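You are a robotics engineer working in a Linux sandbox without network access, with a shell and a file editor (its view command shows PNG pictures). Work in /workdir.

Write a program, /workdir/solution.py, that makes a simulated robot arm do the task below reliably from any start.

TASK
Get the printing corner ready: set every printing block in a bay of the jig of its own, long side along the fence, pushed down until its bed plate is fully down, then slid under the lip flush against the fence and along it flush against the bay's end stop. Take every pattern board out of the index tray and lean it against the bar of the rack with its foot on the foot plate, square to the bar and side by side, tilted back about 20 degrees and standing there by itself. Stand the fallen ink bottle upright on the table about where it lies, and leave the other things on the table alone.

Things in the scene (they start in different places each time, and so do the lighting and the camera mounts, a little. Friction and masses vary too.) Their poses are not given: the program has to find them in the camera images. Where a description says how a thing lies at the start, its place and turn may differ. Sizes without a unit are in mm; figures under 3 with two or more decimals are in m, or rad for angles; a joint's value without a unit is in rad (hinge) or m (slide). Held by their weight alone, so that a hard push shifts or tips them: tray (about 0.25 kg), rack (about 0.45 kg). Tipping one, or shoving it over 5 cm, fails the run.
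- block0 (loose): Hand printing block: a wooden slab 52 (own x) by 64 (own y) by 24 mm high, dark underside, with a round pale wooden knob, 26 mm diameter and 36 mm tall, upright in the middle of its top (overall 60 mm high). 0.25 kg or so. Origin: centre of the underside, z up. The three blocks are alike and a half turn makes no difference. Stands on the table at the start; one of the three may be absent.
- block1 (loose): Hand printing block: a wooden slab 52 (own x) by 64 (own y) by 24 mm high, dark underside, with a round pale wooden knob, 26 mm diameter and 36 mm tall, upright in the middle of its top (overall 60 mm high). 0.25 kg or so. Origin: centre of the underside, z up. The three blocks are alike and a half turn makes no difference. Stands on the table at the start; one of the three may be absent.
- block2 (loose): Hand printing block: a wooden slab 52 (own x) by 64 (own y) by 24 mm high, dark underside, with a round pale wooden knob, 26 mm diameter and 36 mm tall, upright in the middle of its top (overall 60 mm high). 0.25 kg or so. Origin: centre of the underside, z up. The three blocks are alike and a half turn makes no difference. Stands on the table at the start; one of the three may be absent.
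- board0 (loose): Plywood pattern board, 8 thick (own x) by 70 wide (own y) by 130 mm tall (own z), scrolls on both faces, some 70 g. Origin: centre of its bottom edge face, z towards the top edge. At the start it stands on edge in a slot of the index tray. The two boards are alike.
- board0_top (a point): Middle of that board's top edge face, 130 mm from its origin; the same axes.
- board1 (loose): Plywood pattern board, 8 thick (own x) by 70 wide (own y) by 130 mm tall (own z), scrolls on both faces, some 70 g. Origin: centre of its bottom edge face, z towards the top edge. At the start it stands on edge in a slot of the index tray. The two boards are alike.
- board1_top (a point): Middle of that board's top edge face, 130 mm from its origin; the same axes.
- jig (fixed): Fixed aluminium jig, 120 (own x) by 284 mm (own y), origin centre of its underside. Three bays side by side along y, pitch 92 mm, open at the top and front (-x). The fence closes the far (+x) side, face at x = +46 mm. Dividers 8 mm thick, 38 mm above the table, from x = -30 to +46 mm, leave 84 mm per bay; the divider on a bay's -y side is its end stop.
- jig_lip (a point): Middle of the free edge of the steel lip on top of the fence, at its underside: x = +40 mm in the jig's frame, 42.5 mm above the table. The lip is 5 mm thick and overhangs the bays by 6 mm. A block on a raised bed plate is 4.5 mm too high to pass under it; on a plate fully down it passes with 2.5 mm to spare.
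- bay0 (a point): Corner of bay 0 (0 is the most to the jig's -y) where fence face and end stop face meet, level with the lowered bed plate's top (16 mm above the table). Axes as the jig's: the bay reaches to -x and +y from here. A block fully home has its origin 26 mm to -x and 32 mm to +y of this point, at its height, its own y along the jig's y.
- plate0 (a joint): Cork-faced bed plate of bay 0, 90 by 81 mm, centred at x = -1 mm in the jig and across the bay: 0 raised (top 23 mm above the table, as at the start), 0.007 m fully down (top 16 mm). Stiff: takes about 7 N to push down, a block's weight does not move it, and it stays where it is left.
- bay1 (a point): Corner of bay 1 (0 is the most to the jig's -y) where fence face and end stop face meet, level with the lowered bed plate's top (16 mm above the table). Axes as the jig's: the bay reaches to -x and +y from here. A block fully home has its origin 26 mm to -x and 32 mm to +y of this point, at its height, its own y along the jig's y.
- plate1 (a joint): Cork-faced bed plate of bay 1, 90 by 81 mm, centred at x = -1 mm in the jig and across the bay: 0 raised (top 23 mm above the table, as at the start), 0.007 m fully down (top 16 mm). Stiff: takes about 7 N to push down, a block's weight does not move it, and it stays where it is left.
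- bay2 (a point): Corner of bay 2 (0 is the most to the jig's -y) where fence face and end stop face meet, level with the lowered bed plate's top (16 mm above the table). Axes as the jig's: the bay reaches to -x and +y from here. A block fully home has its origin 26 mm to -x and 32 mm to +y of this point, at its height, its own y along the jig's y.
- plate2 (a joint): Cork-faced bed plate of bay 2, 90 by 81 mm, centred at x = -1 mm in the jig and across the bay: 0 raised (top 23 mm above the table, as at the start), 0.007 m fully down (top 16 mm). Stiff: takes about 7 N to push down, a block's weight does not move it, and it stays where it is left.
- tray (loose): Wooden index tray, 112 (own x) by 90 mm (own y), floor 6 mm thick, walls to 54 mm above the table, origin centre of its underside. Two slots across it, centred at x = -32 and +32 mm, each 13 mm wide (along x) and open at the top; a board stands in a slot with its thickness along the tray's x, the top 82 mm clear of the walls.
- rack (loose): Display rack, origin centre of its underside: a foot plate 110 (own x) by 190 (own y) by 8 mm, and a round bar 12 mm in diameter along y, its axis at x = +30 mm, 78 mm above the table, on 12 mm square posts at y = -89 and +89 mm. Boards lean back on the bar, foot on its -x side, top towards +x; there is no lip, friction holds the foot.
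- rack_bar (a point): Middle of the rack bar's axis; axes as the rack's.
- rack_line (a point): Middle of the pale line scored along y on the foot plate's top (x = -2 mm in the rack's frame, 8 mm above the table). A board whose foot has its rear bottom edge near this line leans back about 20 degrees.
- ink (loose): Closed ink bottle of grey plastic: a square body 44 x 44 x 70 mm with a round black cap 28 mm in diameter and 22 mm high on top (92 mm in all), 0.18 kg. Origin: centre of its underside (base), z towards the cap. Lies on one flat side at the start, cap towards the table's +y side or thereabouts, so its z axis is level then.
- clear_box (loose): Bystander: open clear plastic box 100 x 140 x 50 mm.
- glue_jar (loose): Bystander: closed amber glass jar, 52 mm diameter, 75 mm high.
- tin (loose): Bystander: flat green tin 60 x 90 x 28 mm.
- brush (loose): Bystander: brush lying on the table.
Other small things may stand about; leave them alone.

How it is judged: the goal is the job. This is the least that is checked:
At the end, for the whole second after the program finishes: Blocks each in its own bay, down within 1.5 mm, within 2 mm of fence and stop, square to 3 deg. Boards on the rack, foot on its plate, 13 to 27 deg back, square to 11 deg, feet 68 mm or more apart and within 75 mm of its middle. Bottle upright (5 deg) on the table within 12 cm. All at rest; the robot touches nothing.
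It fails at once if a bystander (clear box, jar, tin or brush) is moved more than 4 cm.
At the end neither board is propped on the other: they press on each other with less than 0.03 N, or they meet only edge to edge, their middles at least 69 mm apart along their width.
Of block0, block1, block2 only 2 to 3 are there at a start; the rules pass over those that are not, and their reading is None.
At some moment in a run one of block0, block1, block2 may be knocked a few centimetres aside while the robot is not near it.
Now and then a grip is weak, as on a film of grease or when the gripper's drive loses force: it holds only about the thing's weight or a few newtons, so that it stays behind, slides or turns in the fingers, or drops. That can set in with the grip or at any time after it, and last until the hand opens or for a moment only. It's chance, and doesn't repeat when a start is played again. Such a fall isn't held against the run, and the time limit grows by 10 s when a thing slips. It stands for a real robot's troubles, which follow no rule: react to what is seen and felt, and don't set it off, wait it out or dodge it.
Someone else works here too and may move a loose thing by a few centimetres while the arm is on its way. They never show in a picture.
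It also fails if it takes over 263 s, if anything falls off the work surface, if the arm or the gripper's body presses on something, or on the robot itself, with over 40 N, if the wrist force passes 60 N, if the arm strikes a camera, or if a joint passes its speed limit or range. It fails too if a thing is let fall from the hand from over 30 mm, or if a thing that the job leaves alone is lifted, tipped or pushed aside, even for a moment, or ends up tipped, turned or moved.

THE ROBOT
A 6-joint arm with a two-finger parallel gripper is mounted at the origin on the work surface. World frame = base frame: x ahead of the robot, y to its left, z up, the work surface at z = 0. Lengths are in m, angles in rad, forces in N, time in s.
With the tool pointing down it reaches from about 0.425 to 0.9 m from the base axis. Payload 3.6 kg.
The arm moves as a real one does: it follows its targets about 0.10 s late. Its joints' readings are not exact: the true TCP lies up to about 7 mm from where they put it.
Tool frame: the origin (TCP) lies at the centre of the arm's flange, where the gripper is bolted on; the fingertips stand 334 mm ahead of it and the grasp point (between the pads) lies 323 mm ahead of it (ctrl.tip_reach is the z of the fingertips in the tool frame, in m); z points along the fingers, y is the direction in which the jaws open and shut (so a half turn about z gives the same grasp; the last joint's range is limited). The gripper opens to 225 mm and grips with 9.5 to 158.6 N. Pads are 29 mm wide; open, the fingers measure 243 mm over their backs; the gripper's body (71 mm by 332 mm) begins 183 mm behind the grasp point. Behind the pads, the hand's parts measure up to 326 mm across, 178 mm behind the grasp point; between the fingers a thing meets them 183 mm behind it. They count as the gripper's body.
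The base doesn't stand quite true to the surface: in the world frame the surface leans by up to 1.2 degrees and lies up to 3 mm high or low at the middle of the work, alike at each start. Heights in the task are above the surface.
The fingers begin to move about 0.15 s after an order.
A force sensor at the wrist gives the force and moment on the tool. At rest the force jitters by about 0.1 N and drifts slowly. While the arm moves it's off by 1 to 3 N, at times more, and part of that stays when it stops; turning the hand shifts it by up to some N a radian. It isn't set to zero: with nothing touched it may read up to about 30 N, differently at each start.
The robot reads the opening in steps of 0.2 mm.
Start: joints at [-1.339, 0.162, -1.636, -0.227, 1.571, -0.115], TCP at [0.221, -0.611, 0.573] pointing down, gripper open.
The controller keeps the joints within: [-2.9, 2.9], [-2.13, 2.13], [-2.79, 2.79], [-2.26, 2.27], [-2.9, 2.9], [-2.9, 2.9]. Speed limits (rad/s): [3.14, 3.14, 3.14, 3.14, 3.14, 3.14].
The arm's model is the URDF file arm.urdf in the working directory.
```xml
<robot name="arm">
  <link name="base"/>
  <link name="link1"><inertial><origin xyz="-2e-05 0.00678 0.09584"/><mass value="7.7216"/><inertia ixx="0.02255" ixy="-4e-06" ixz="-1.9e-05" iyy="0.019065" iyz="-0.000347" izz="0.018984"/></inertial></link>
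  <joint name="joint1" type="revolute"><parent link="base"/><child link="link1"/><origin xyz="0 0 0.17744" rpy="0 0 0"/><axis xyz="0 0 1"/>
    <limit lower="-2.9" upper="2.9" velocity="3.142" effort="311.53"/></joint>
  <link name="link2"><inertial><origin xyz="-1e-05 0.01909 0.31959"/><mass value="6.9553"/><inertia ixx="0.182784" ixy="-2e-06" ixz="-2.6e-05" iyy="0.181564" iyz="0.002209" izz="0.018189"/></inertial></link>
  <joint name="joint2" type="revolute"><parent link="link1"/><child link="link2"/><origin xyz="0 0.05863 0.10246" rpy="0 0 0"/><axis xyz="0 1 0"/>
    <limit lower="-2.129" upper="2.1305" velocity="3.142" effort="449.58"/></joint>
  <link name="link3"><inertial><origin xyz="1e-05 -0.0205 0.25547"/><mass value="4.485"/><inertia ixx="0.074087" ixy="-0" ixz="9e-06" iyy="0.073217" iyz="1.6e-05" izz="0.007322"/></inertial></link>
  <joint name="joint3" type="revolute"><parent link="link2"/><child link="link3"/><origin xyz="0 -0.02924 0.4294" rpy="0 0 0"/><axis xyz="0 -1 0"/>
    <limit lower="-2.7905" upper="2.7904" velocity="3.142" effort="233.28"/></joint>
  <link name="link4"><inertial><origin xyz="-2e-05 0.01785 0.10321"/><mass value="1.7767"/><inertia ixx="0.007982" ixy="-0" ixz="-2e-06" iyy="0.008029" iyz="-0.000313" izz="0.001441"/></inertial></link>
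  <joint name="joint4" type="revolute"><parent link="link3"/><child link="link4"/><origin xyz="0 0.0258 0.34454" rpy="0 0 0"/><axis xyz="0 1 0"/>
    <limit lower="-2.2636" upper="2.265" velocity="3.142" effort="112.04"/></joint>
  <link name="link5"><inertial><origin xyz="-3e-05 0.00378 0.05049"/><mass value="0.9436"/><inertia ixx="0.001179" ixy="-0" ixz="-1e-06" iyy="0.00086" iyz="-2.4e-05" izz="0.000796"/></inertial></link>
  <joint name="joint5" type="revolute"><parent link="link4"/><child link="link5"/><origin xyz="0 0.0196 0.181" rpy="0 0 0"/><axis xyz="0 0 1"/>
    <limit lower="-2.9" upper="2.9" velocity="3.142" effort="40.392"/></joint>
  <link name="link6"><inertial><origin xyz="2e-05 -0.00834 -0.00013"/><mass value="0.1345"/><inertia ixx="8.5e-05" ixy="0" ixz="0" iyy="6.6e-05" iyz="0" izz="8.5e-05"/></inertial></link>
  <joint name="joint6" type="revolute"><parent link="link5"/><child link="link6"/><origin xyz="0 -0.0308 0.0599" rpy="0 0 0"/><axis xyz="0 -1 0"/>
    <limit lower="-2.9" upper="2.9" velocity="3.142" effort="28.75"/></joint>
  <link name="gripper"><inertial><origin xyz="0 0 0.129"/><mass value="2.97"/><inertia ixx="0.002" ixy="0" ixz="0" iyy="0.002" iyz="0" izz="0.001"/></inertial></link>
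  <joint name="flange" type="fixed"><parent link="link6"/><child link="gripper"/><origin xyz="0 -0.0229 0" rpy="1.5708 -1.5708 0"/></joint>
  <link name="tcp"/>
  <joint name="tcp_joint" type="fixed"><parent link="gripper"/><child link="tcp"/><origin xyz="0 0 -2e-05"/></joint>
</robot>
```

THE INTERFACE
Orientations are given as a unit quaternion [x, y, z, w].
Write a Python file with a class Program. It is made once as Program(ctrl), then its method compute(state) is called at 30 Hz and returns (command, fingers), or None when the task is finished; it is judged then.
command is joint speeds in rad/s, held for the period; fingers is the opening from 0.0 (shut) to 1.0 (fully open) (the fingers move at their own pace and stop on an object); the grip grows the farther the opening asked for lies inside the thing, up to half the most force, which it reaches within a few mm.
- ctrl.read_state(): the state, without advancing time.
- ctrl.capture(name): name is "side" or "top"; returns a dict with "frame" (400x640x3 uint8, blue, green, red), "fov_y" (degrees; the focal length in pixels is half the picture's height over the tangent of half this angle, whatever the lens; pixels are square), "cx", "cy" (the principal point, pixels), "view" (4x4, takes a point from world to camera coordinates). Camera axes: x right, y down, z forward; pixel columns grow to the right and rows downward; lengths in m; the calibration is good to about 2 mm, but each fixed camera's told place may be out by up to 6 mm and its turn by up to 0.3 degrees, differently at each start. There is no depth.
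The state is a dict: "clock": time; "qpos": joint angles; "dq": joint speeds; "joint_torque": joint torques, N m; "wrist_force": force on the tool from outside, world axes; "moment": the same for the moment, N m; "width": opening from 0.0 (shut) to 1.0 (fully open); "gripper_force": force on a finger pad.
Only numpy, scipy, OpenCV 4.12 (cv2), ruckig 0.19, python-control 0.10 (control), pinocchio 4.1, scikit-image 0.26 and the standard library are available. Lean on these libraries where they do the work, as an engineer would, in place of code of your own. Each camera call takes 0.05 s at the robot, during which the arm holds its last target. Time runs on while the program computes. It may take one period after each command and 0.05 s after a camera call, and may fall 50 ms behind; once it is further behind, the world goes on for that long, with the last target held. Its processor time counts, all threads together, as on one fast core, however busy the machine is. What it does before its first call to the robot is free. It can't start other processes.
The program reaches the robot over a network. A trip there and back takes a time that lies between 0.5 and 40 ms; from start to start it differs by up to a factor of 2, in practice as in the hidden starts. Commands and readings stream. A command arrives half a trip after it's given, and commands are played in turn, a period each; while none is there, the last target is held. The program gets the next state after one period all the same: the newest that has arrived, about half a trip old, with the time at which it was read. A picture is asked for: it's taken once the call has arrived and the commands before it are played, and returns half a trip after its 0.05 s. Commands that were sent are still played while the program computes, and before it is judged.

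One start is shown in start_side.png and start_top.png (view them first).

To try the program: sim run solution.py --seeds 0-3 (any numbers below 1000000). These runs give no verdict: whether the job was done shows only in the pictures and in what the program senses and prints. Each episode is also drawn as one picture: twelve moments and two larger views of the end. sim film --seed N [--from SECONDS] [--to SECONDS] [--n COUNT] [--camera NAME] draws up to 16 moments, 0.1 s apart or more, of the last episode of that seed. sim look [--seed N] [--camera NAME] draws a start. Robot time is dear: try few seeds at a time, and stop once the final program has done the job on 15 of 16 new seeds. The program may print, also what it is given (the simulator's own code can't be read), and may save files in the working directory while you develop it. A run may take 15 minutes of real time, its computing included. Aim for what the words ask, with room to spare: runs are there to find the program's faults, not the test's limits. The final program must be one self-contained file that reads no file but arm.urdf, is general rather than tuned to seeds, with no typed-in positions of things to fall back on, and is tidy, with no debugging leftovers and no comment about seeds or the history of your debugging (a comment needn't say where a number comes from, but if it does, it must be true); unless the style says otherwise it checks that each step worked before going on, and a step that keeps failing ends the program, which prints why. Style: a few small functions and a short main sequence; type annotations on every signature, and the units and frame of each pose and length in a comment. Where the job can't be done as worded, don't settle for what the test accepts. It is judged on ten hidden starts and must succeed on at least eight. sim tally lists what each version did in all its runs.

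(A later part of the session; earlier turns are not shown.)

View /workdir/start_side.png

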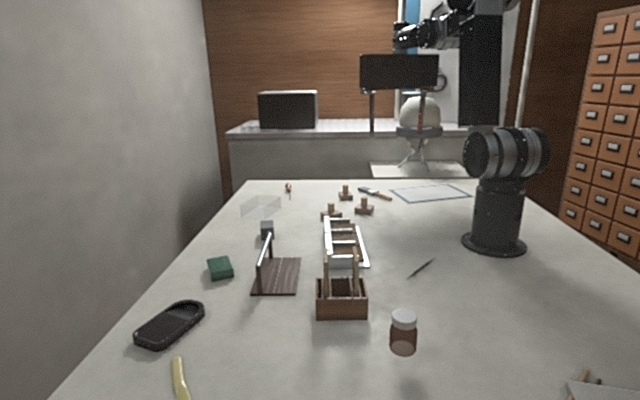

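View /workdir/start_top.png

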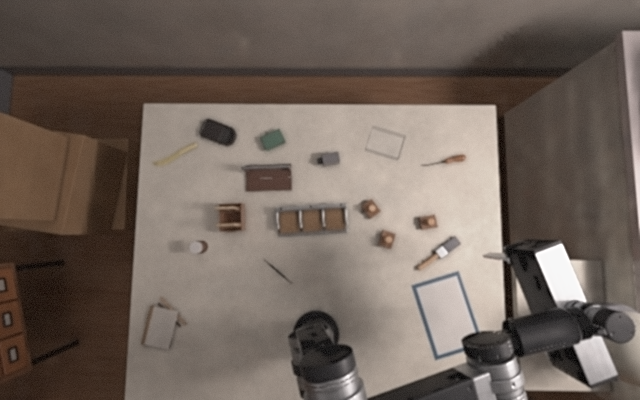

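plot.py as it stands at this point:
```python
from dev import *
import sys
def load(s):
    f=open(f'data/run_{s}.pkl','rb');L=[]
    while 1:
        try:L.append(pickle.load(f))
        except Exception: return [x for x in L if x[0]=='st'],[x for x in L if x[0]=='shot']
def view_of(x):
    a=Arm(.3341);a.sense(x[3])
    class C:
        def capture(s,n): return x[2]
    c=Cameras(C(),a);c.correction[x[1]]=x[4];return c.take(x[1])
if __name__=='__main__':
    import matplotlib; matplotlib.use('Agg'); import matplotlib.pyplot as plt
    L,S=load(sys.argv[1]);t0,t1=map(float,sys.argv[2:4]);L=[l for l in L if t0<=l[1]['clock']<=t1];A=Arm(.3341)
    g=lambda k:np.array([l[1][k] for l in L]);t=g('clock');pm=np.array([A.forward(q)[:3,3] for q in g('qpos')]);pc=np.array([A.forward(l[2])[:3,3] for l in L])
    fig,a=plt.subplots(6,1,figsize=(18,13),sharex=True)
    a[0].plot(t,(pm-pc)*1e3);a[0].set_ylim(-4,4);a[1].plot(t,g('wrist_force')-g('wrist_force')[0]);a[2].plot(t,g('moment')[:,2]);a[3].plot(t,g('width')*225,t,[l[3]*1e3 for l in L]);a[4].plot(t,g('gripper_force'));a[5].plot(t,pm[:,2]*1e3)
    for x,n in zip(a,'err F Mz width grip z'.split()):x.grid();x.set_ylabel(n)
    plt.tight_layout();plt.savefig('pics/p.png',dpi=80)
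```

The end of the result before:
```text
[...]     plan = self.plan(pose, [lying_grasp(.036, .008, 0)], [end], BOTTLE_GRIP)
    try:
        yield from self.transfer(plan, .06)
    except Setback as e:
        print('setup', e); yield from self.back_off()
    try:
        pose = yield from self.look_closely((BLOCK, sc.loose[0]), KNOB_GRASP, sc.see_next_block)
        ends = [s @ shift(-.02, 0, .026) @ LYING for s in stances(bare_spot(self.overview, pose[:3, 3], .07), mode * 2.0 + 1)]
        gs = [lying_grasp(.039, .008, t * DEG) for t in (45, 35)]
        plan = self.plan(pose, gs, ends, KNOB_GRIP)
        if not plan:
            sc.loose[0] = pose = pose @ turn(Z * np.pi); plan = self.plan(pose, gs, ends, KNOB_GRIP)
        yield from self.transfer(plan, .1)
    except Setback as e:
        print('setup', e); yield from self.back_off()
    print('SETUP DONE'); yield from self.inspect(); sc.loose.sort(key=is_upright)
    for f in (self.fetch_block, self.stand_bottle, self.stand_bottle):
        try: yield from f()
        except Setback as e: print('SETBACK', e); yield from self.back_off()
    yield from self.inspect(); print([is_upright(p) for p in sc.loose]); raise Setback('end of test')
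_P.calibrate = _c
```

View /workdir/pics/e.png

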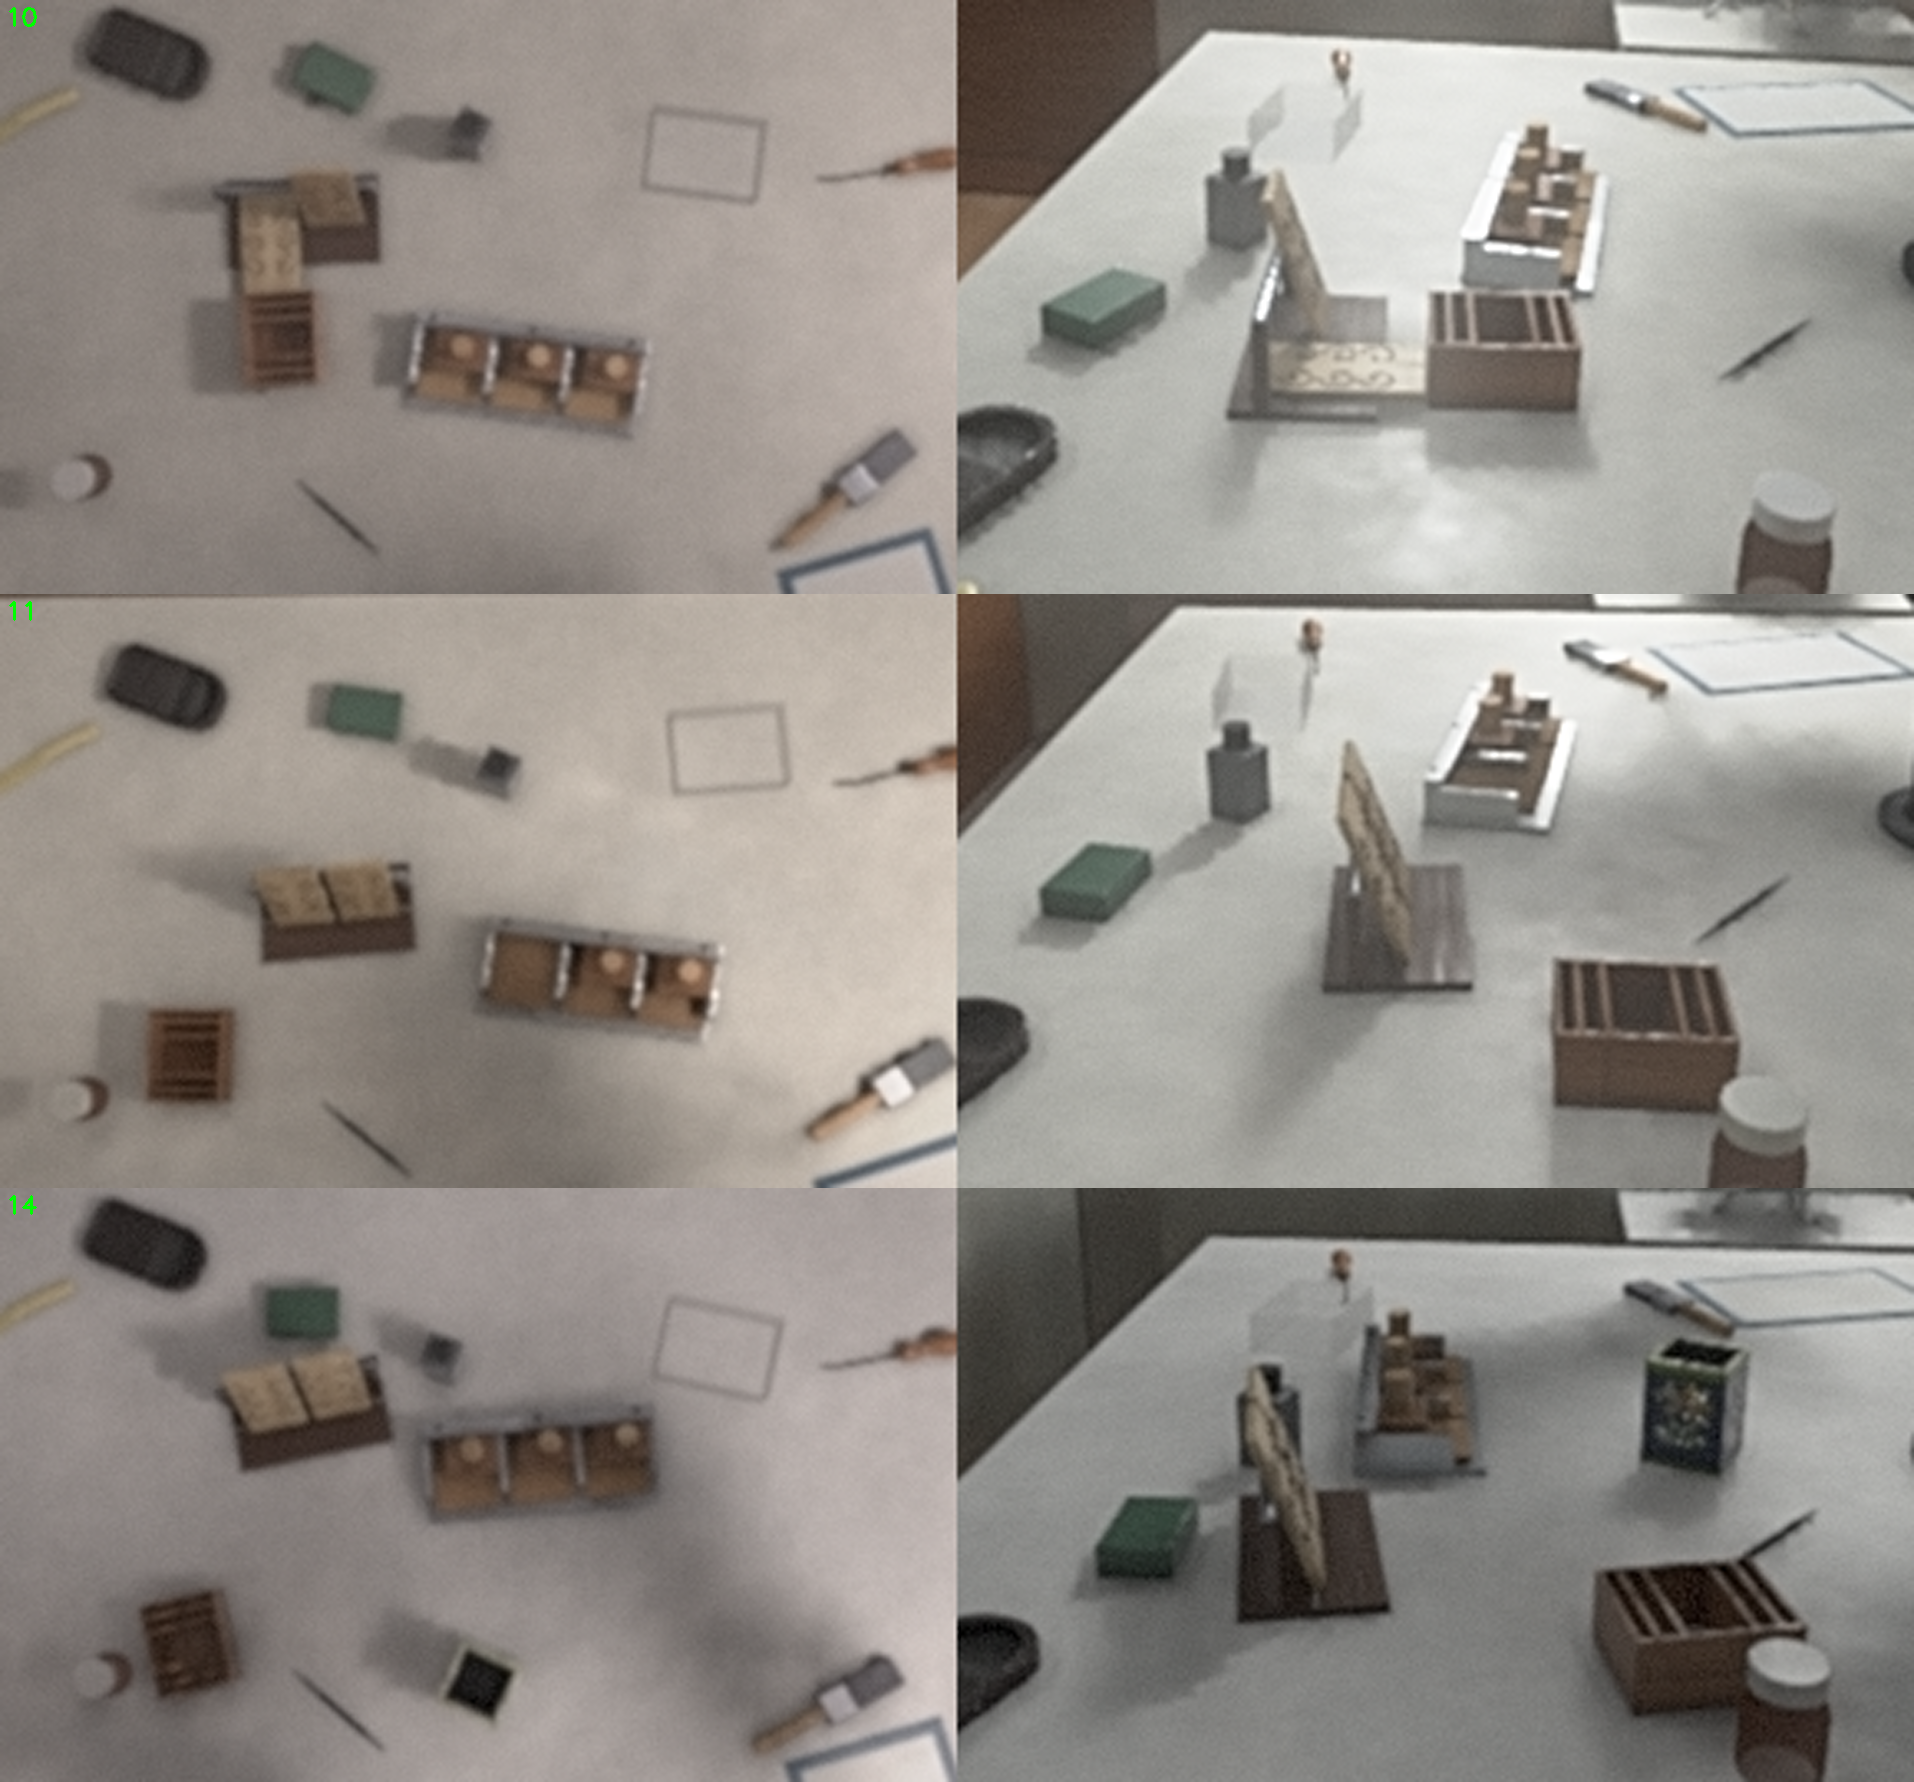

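```bash
cd /workdir && cp data/run_10.pkl data/run_10a.pkl && cat > t24.py <<'E'
from plot import *
ims=[]
L,S=load('10a');tops=[x for x in S if x[1]=='top']
sc=Scene(view_of(S[0][:4]+(tops[-1][4],)));sc.slots=[]
for i in range(0,len(S),2):
    t=S[i][3]['clock']
    if 128<t<131 or 140<t<156 or 222<t<225:
        V=[view_of(S[i]),view_of(S[i+1])]
        sc.strays=[];sc.see_rack(V);sc.foot_hint=carry(sc.rack,-.15*X);sc.see_boards(V)
        for p in sc.strays[:1]:
            r=relative(sc.rack,p);print(t,r[:3,3]*1e3,Rotation.from_matrix(r[:3,:3]).as_euler('ZYX',True))
            ims+=[overlay(v,BOARD,p,400,'%.0f'%t,px=80) for v in V]
sheet(ims,4,'pics/a.png')
E
python t24.py; python plot.py 10a 134 152
```

View /workdir/pics/a.png

View /workdir/pics/p.png

```text
130.9583 [-9.88 -4.05  9.24] [ 0.15 20.14  0.  ]
142.475 [-129.56  -56.57    3.48] [ 0.17 83.48  0.  ]
155.4667 [-121.2   -50.12    3.48] [-2.17 83.48 -0.  ]
```

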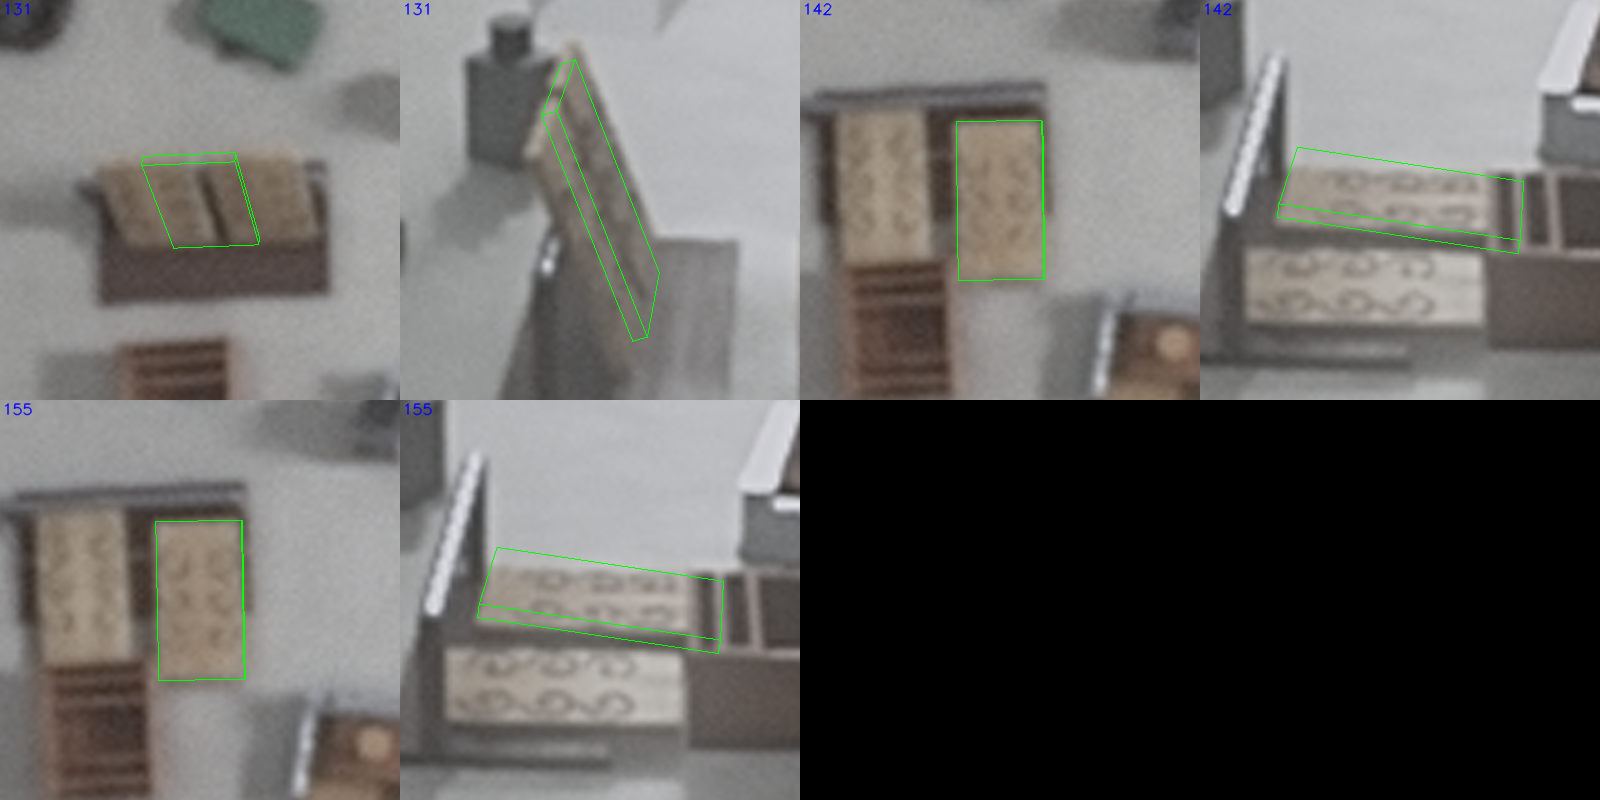

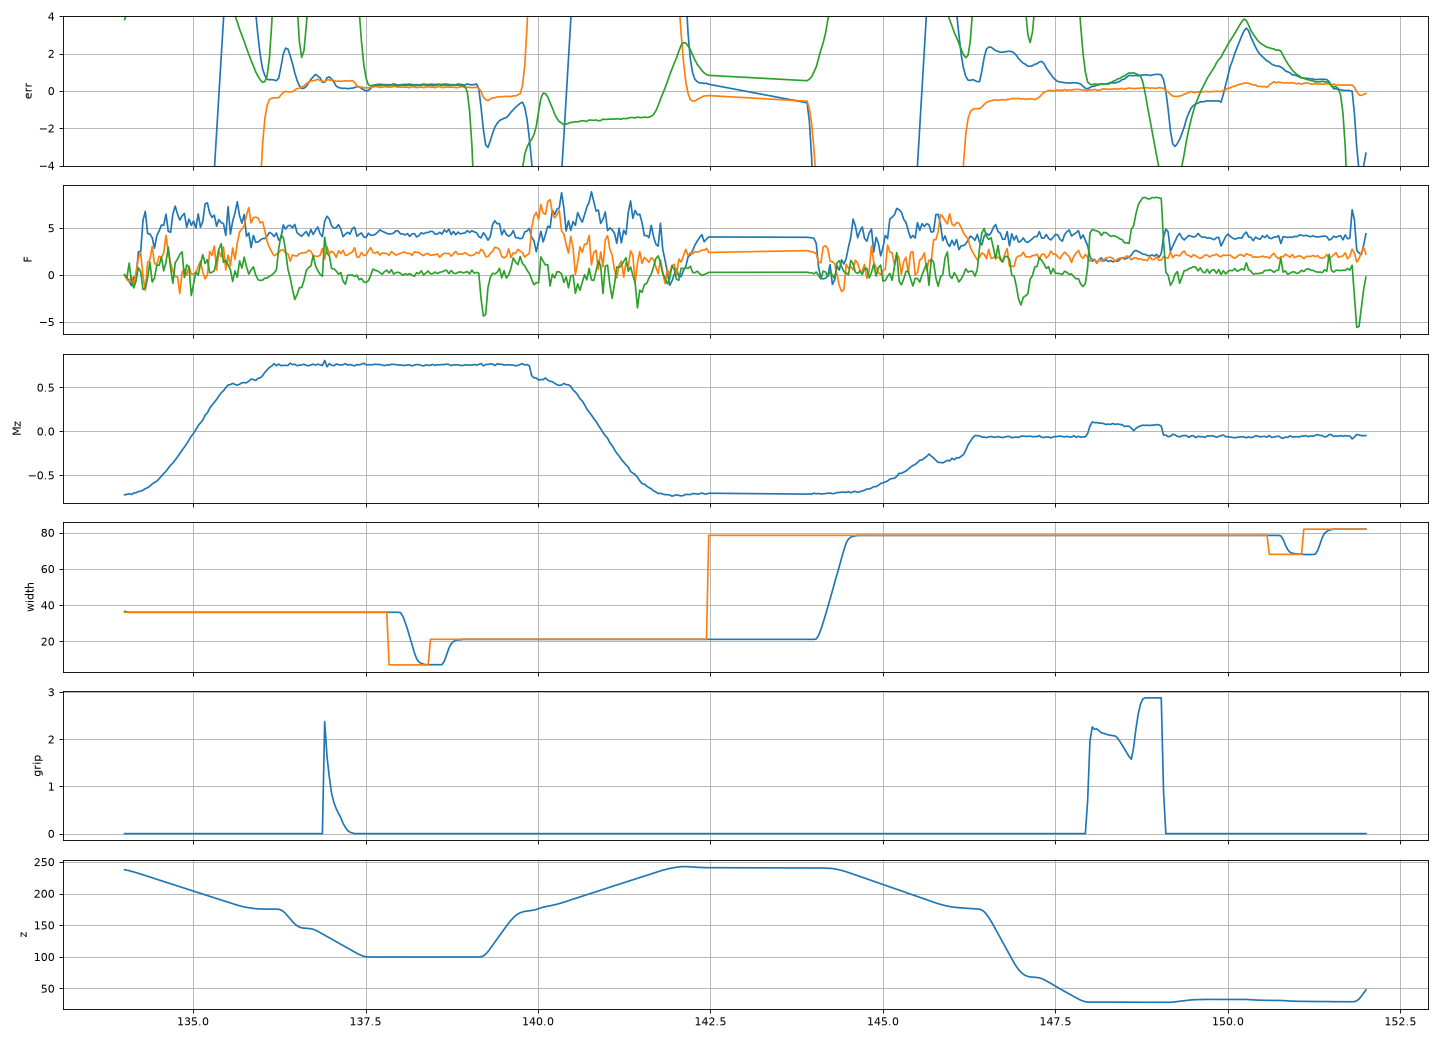

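```bash
cd /workdir && python plot.py 10a 232 241; sim film --seed 10 --from 235.5 --to 240.5 --n 6 --camera side | tail -1; cat > t25.py <<'E'
from plot import *
L,S=load('10a');tops=[x for x in S if x[1]=='top']
sc=Scene(view_of(S[0][:4]+(tops[-1][4],)));sc.slots=[];print(sc.rack[:3,3]*1e3)
V=[view_of(S[-2]),view_of(S[-1])];sc.see_rack(V);print(sc.rack[:3,3]*1e3);sc.foot_hint=carry(sc.rack,-.15*X);sc.see_boards(V);p=sc.strays[0]
r=relative(sc.rack,p);print(r[:3,3]*1e3,Rotation.from_matrix(r[:3,:3]).as_euler('ZYX',True))
A=Arm(.3341)
for l in L[::10]:
    if 236<l[1]['clock']<240.5:
        h=A.forward(l[1]['qpos']);print(round(l[1]['clock'],1),relative(p,h)[:3,3]*1e3,to_polar(h),hand_points(h,.07)[:,2].min()*1e3)
sheet([overlay(v,BOARD,p,600,px=80) for v in V],2,'pics/a.png')
E
python t25.py 2>&1
```

View /workdir/pics/p.png

View /workdir/pics/a.png

```text
picture: /workdir/pics/part_2_10.png
[609.64 217.36   0.  ]
[610.48 219.18   0.  ]
[-98.91  25.58  58.27] [-174.37   69.03 -180.  ]
236.2 [-3.23 -0.06 62.58] [ 0.62  0.41  0.04  0.1   0.38 -0.25] 33.10453626967295
236.5 [-2.59 -0.05 62.81] [ 0.62  0.41  0.04  0.1   0.38 -0.25] 32.42586545503321
236.9 [-2.01 -0.02 63.08] [ 0.62  0.41  0.04  0.1   0.38 -0.25] 31.791630730413196
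237.2 [-1.36 -0.03 63.31] [ 0.62  0.41  0.04  0.1   0.38 -0.25] 31.10312743135747
237.5 [-0.74  0.01 63.53] [ 0.62  0.41  0.04  0.1   0.38 -0.25] 30.439994098600557
237.9 [-0.16 -0.01 63.8 ] [ 0.62  0.41  0.04  0.1   0.38 -0.25] 29.791177808530446
238.2 [ 0.51 -0.01 64.01] [ 0.62  0.41  0.03  0.1   0.38 -0.25] 29.083473223711387
238.5 [ 1.11 -0.02 64.27] [ 0.62  0.41  0.03  0.1   0.38 -0.25] 28.430816795388957
238.9 [ 1.68 -0.4  64.6 ] [ 0.62  0.41  0.03  0.1   0.38 -0.25] 27.782346806689244
239.2 [ 2.33 -0.42 64.82] [ 0.62  0.41  0.03  0.1   0.38 -0.25] 27.098254811270415
239.5 [ 2.66 -0.38 65.  ] [ 0.62  0.41  0.03  0.1   0.38 -0.25] 26.728527325229532
239.9 [ 2.71 -0.4  64.98] [ 0.62  0.41  0.03  0.1   0.38 -0.25] 26.67932799613109
240.2 [ 2.69 -0.4  64.98] [ 0.62  0.41  0.03  0.1   0.38 -0.25] 26.70403619227857
```

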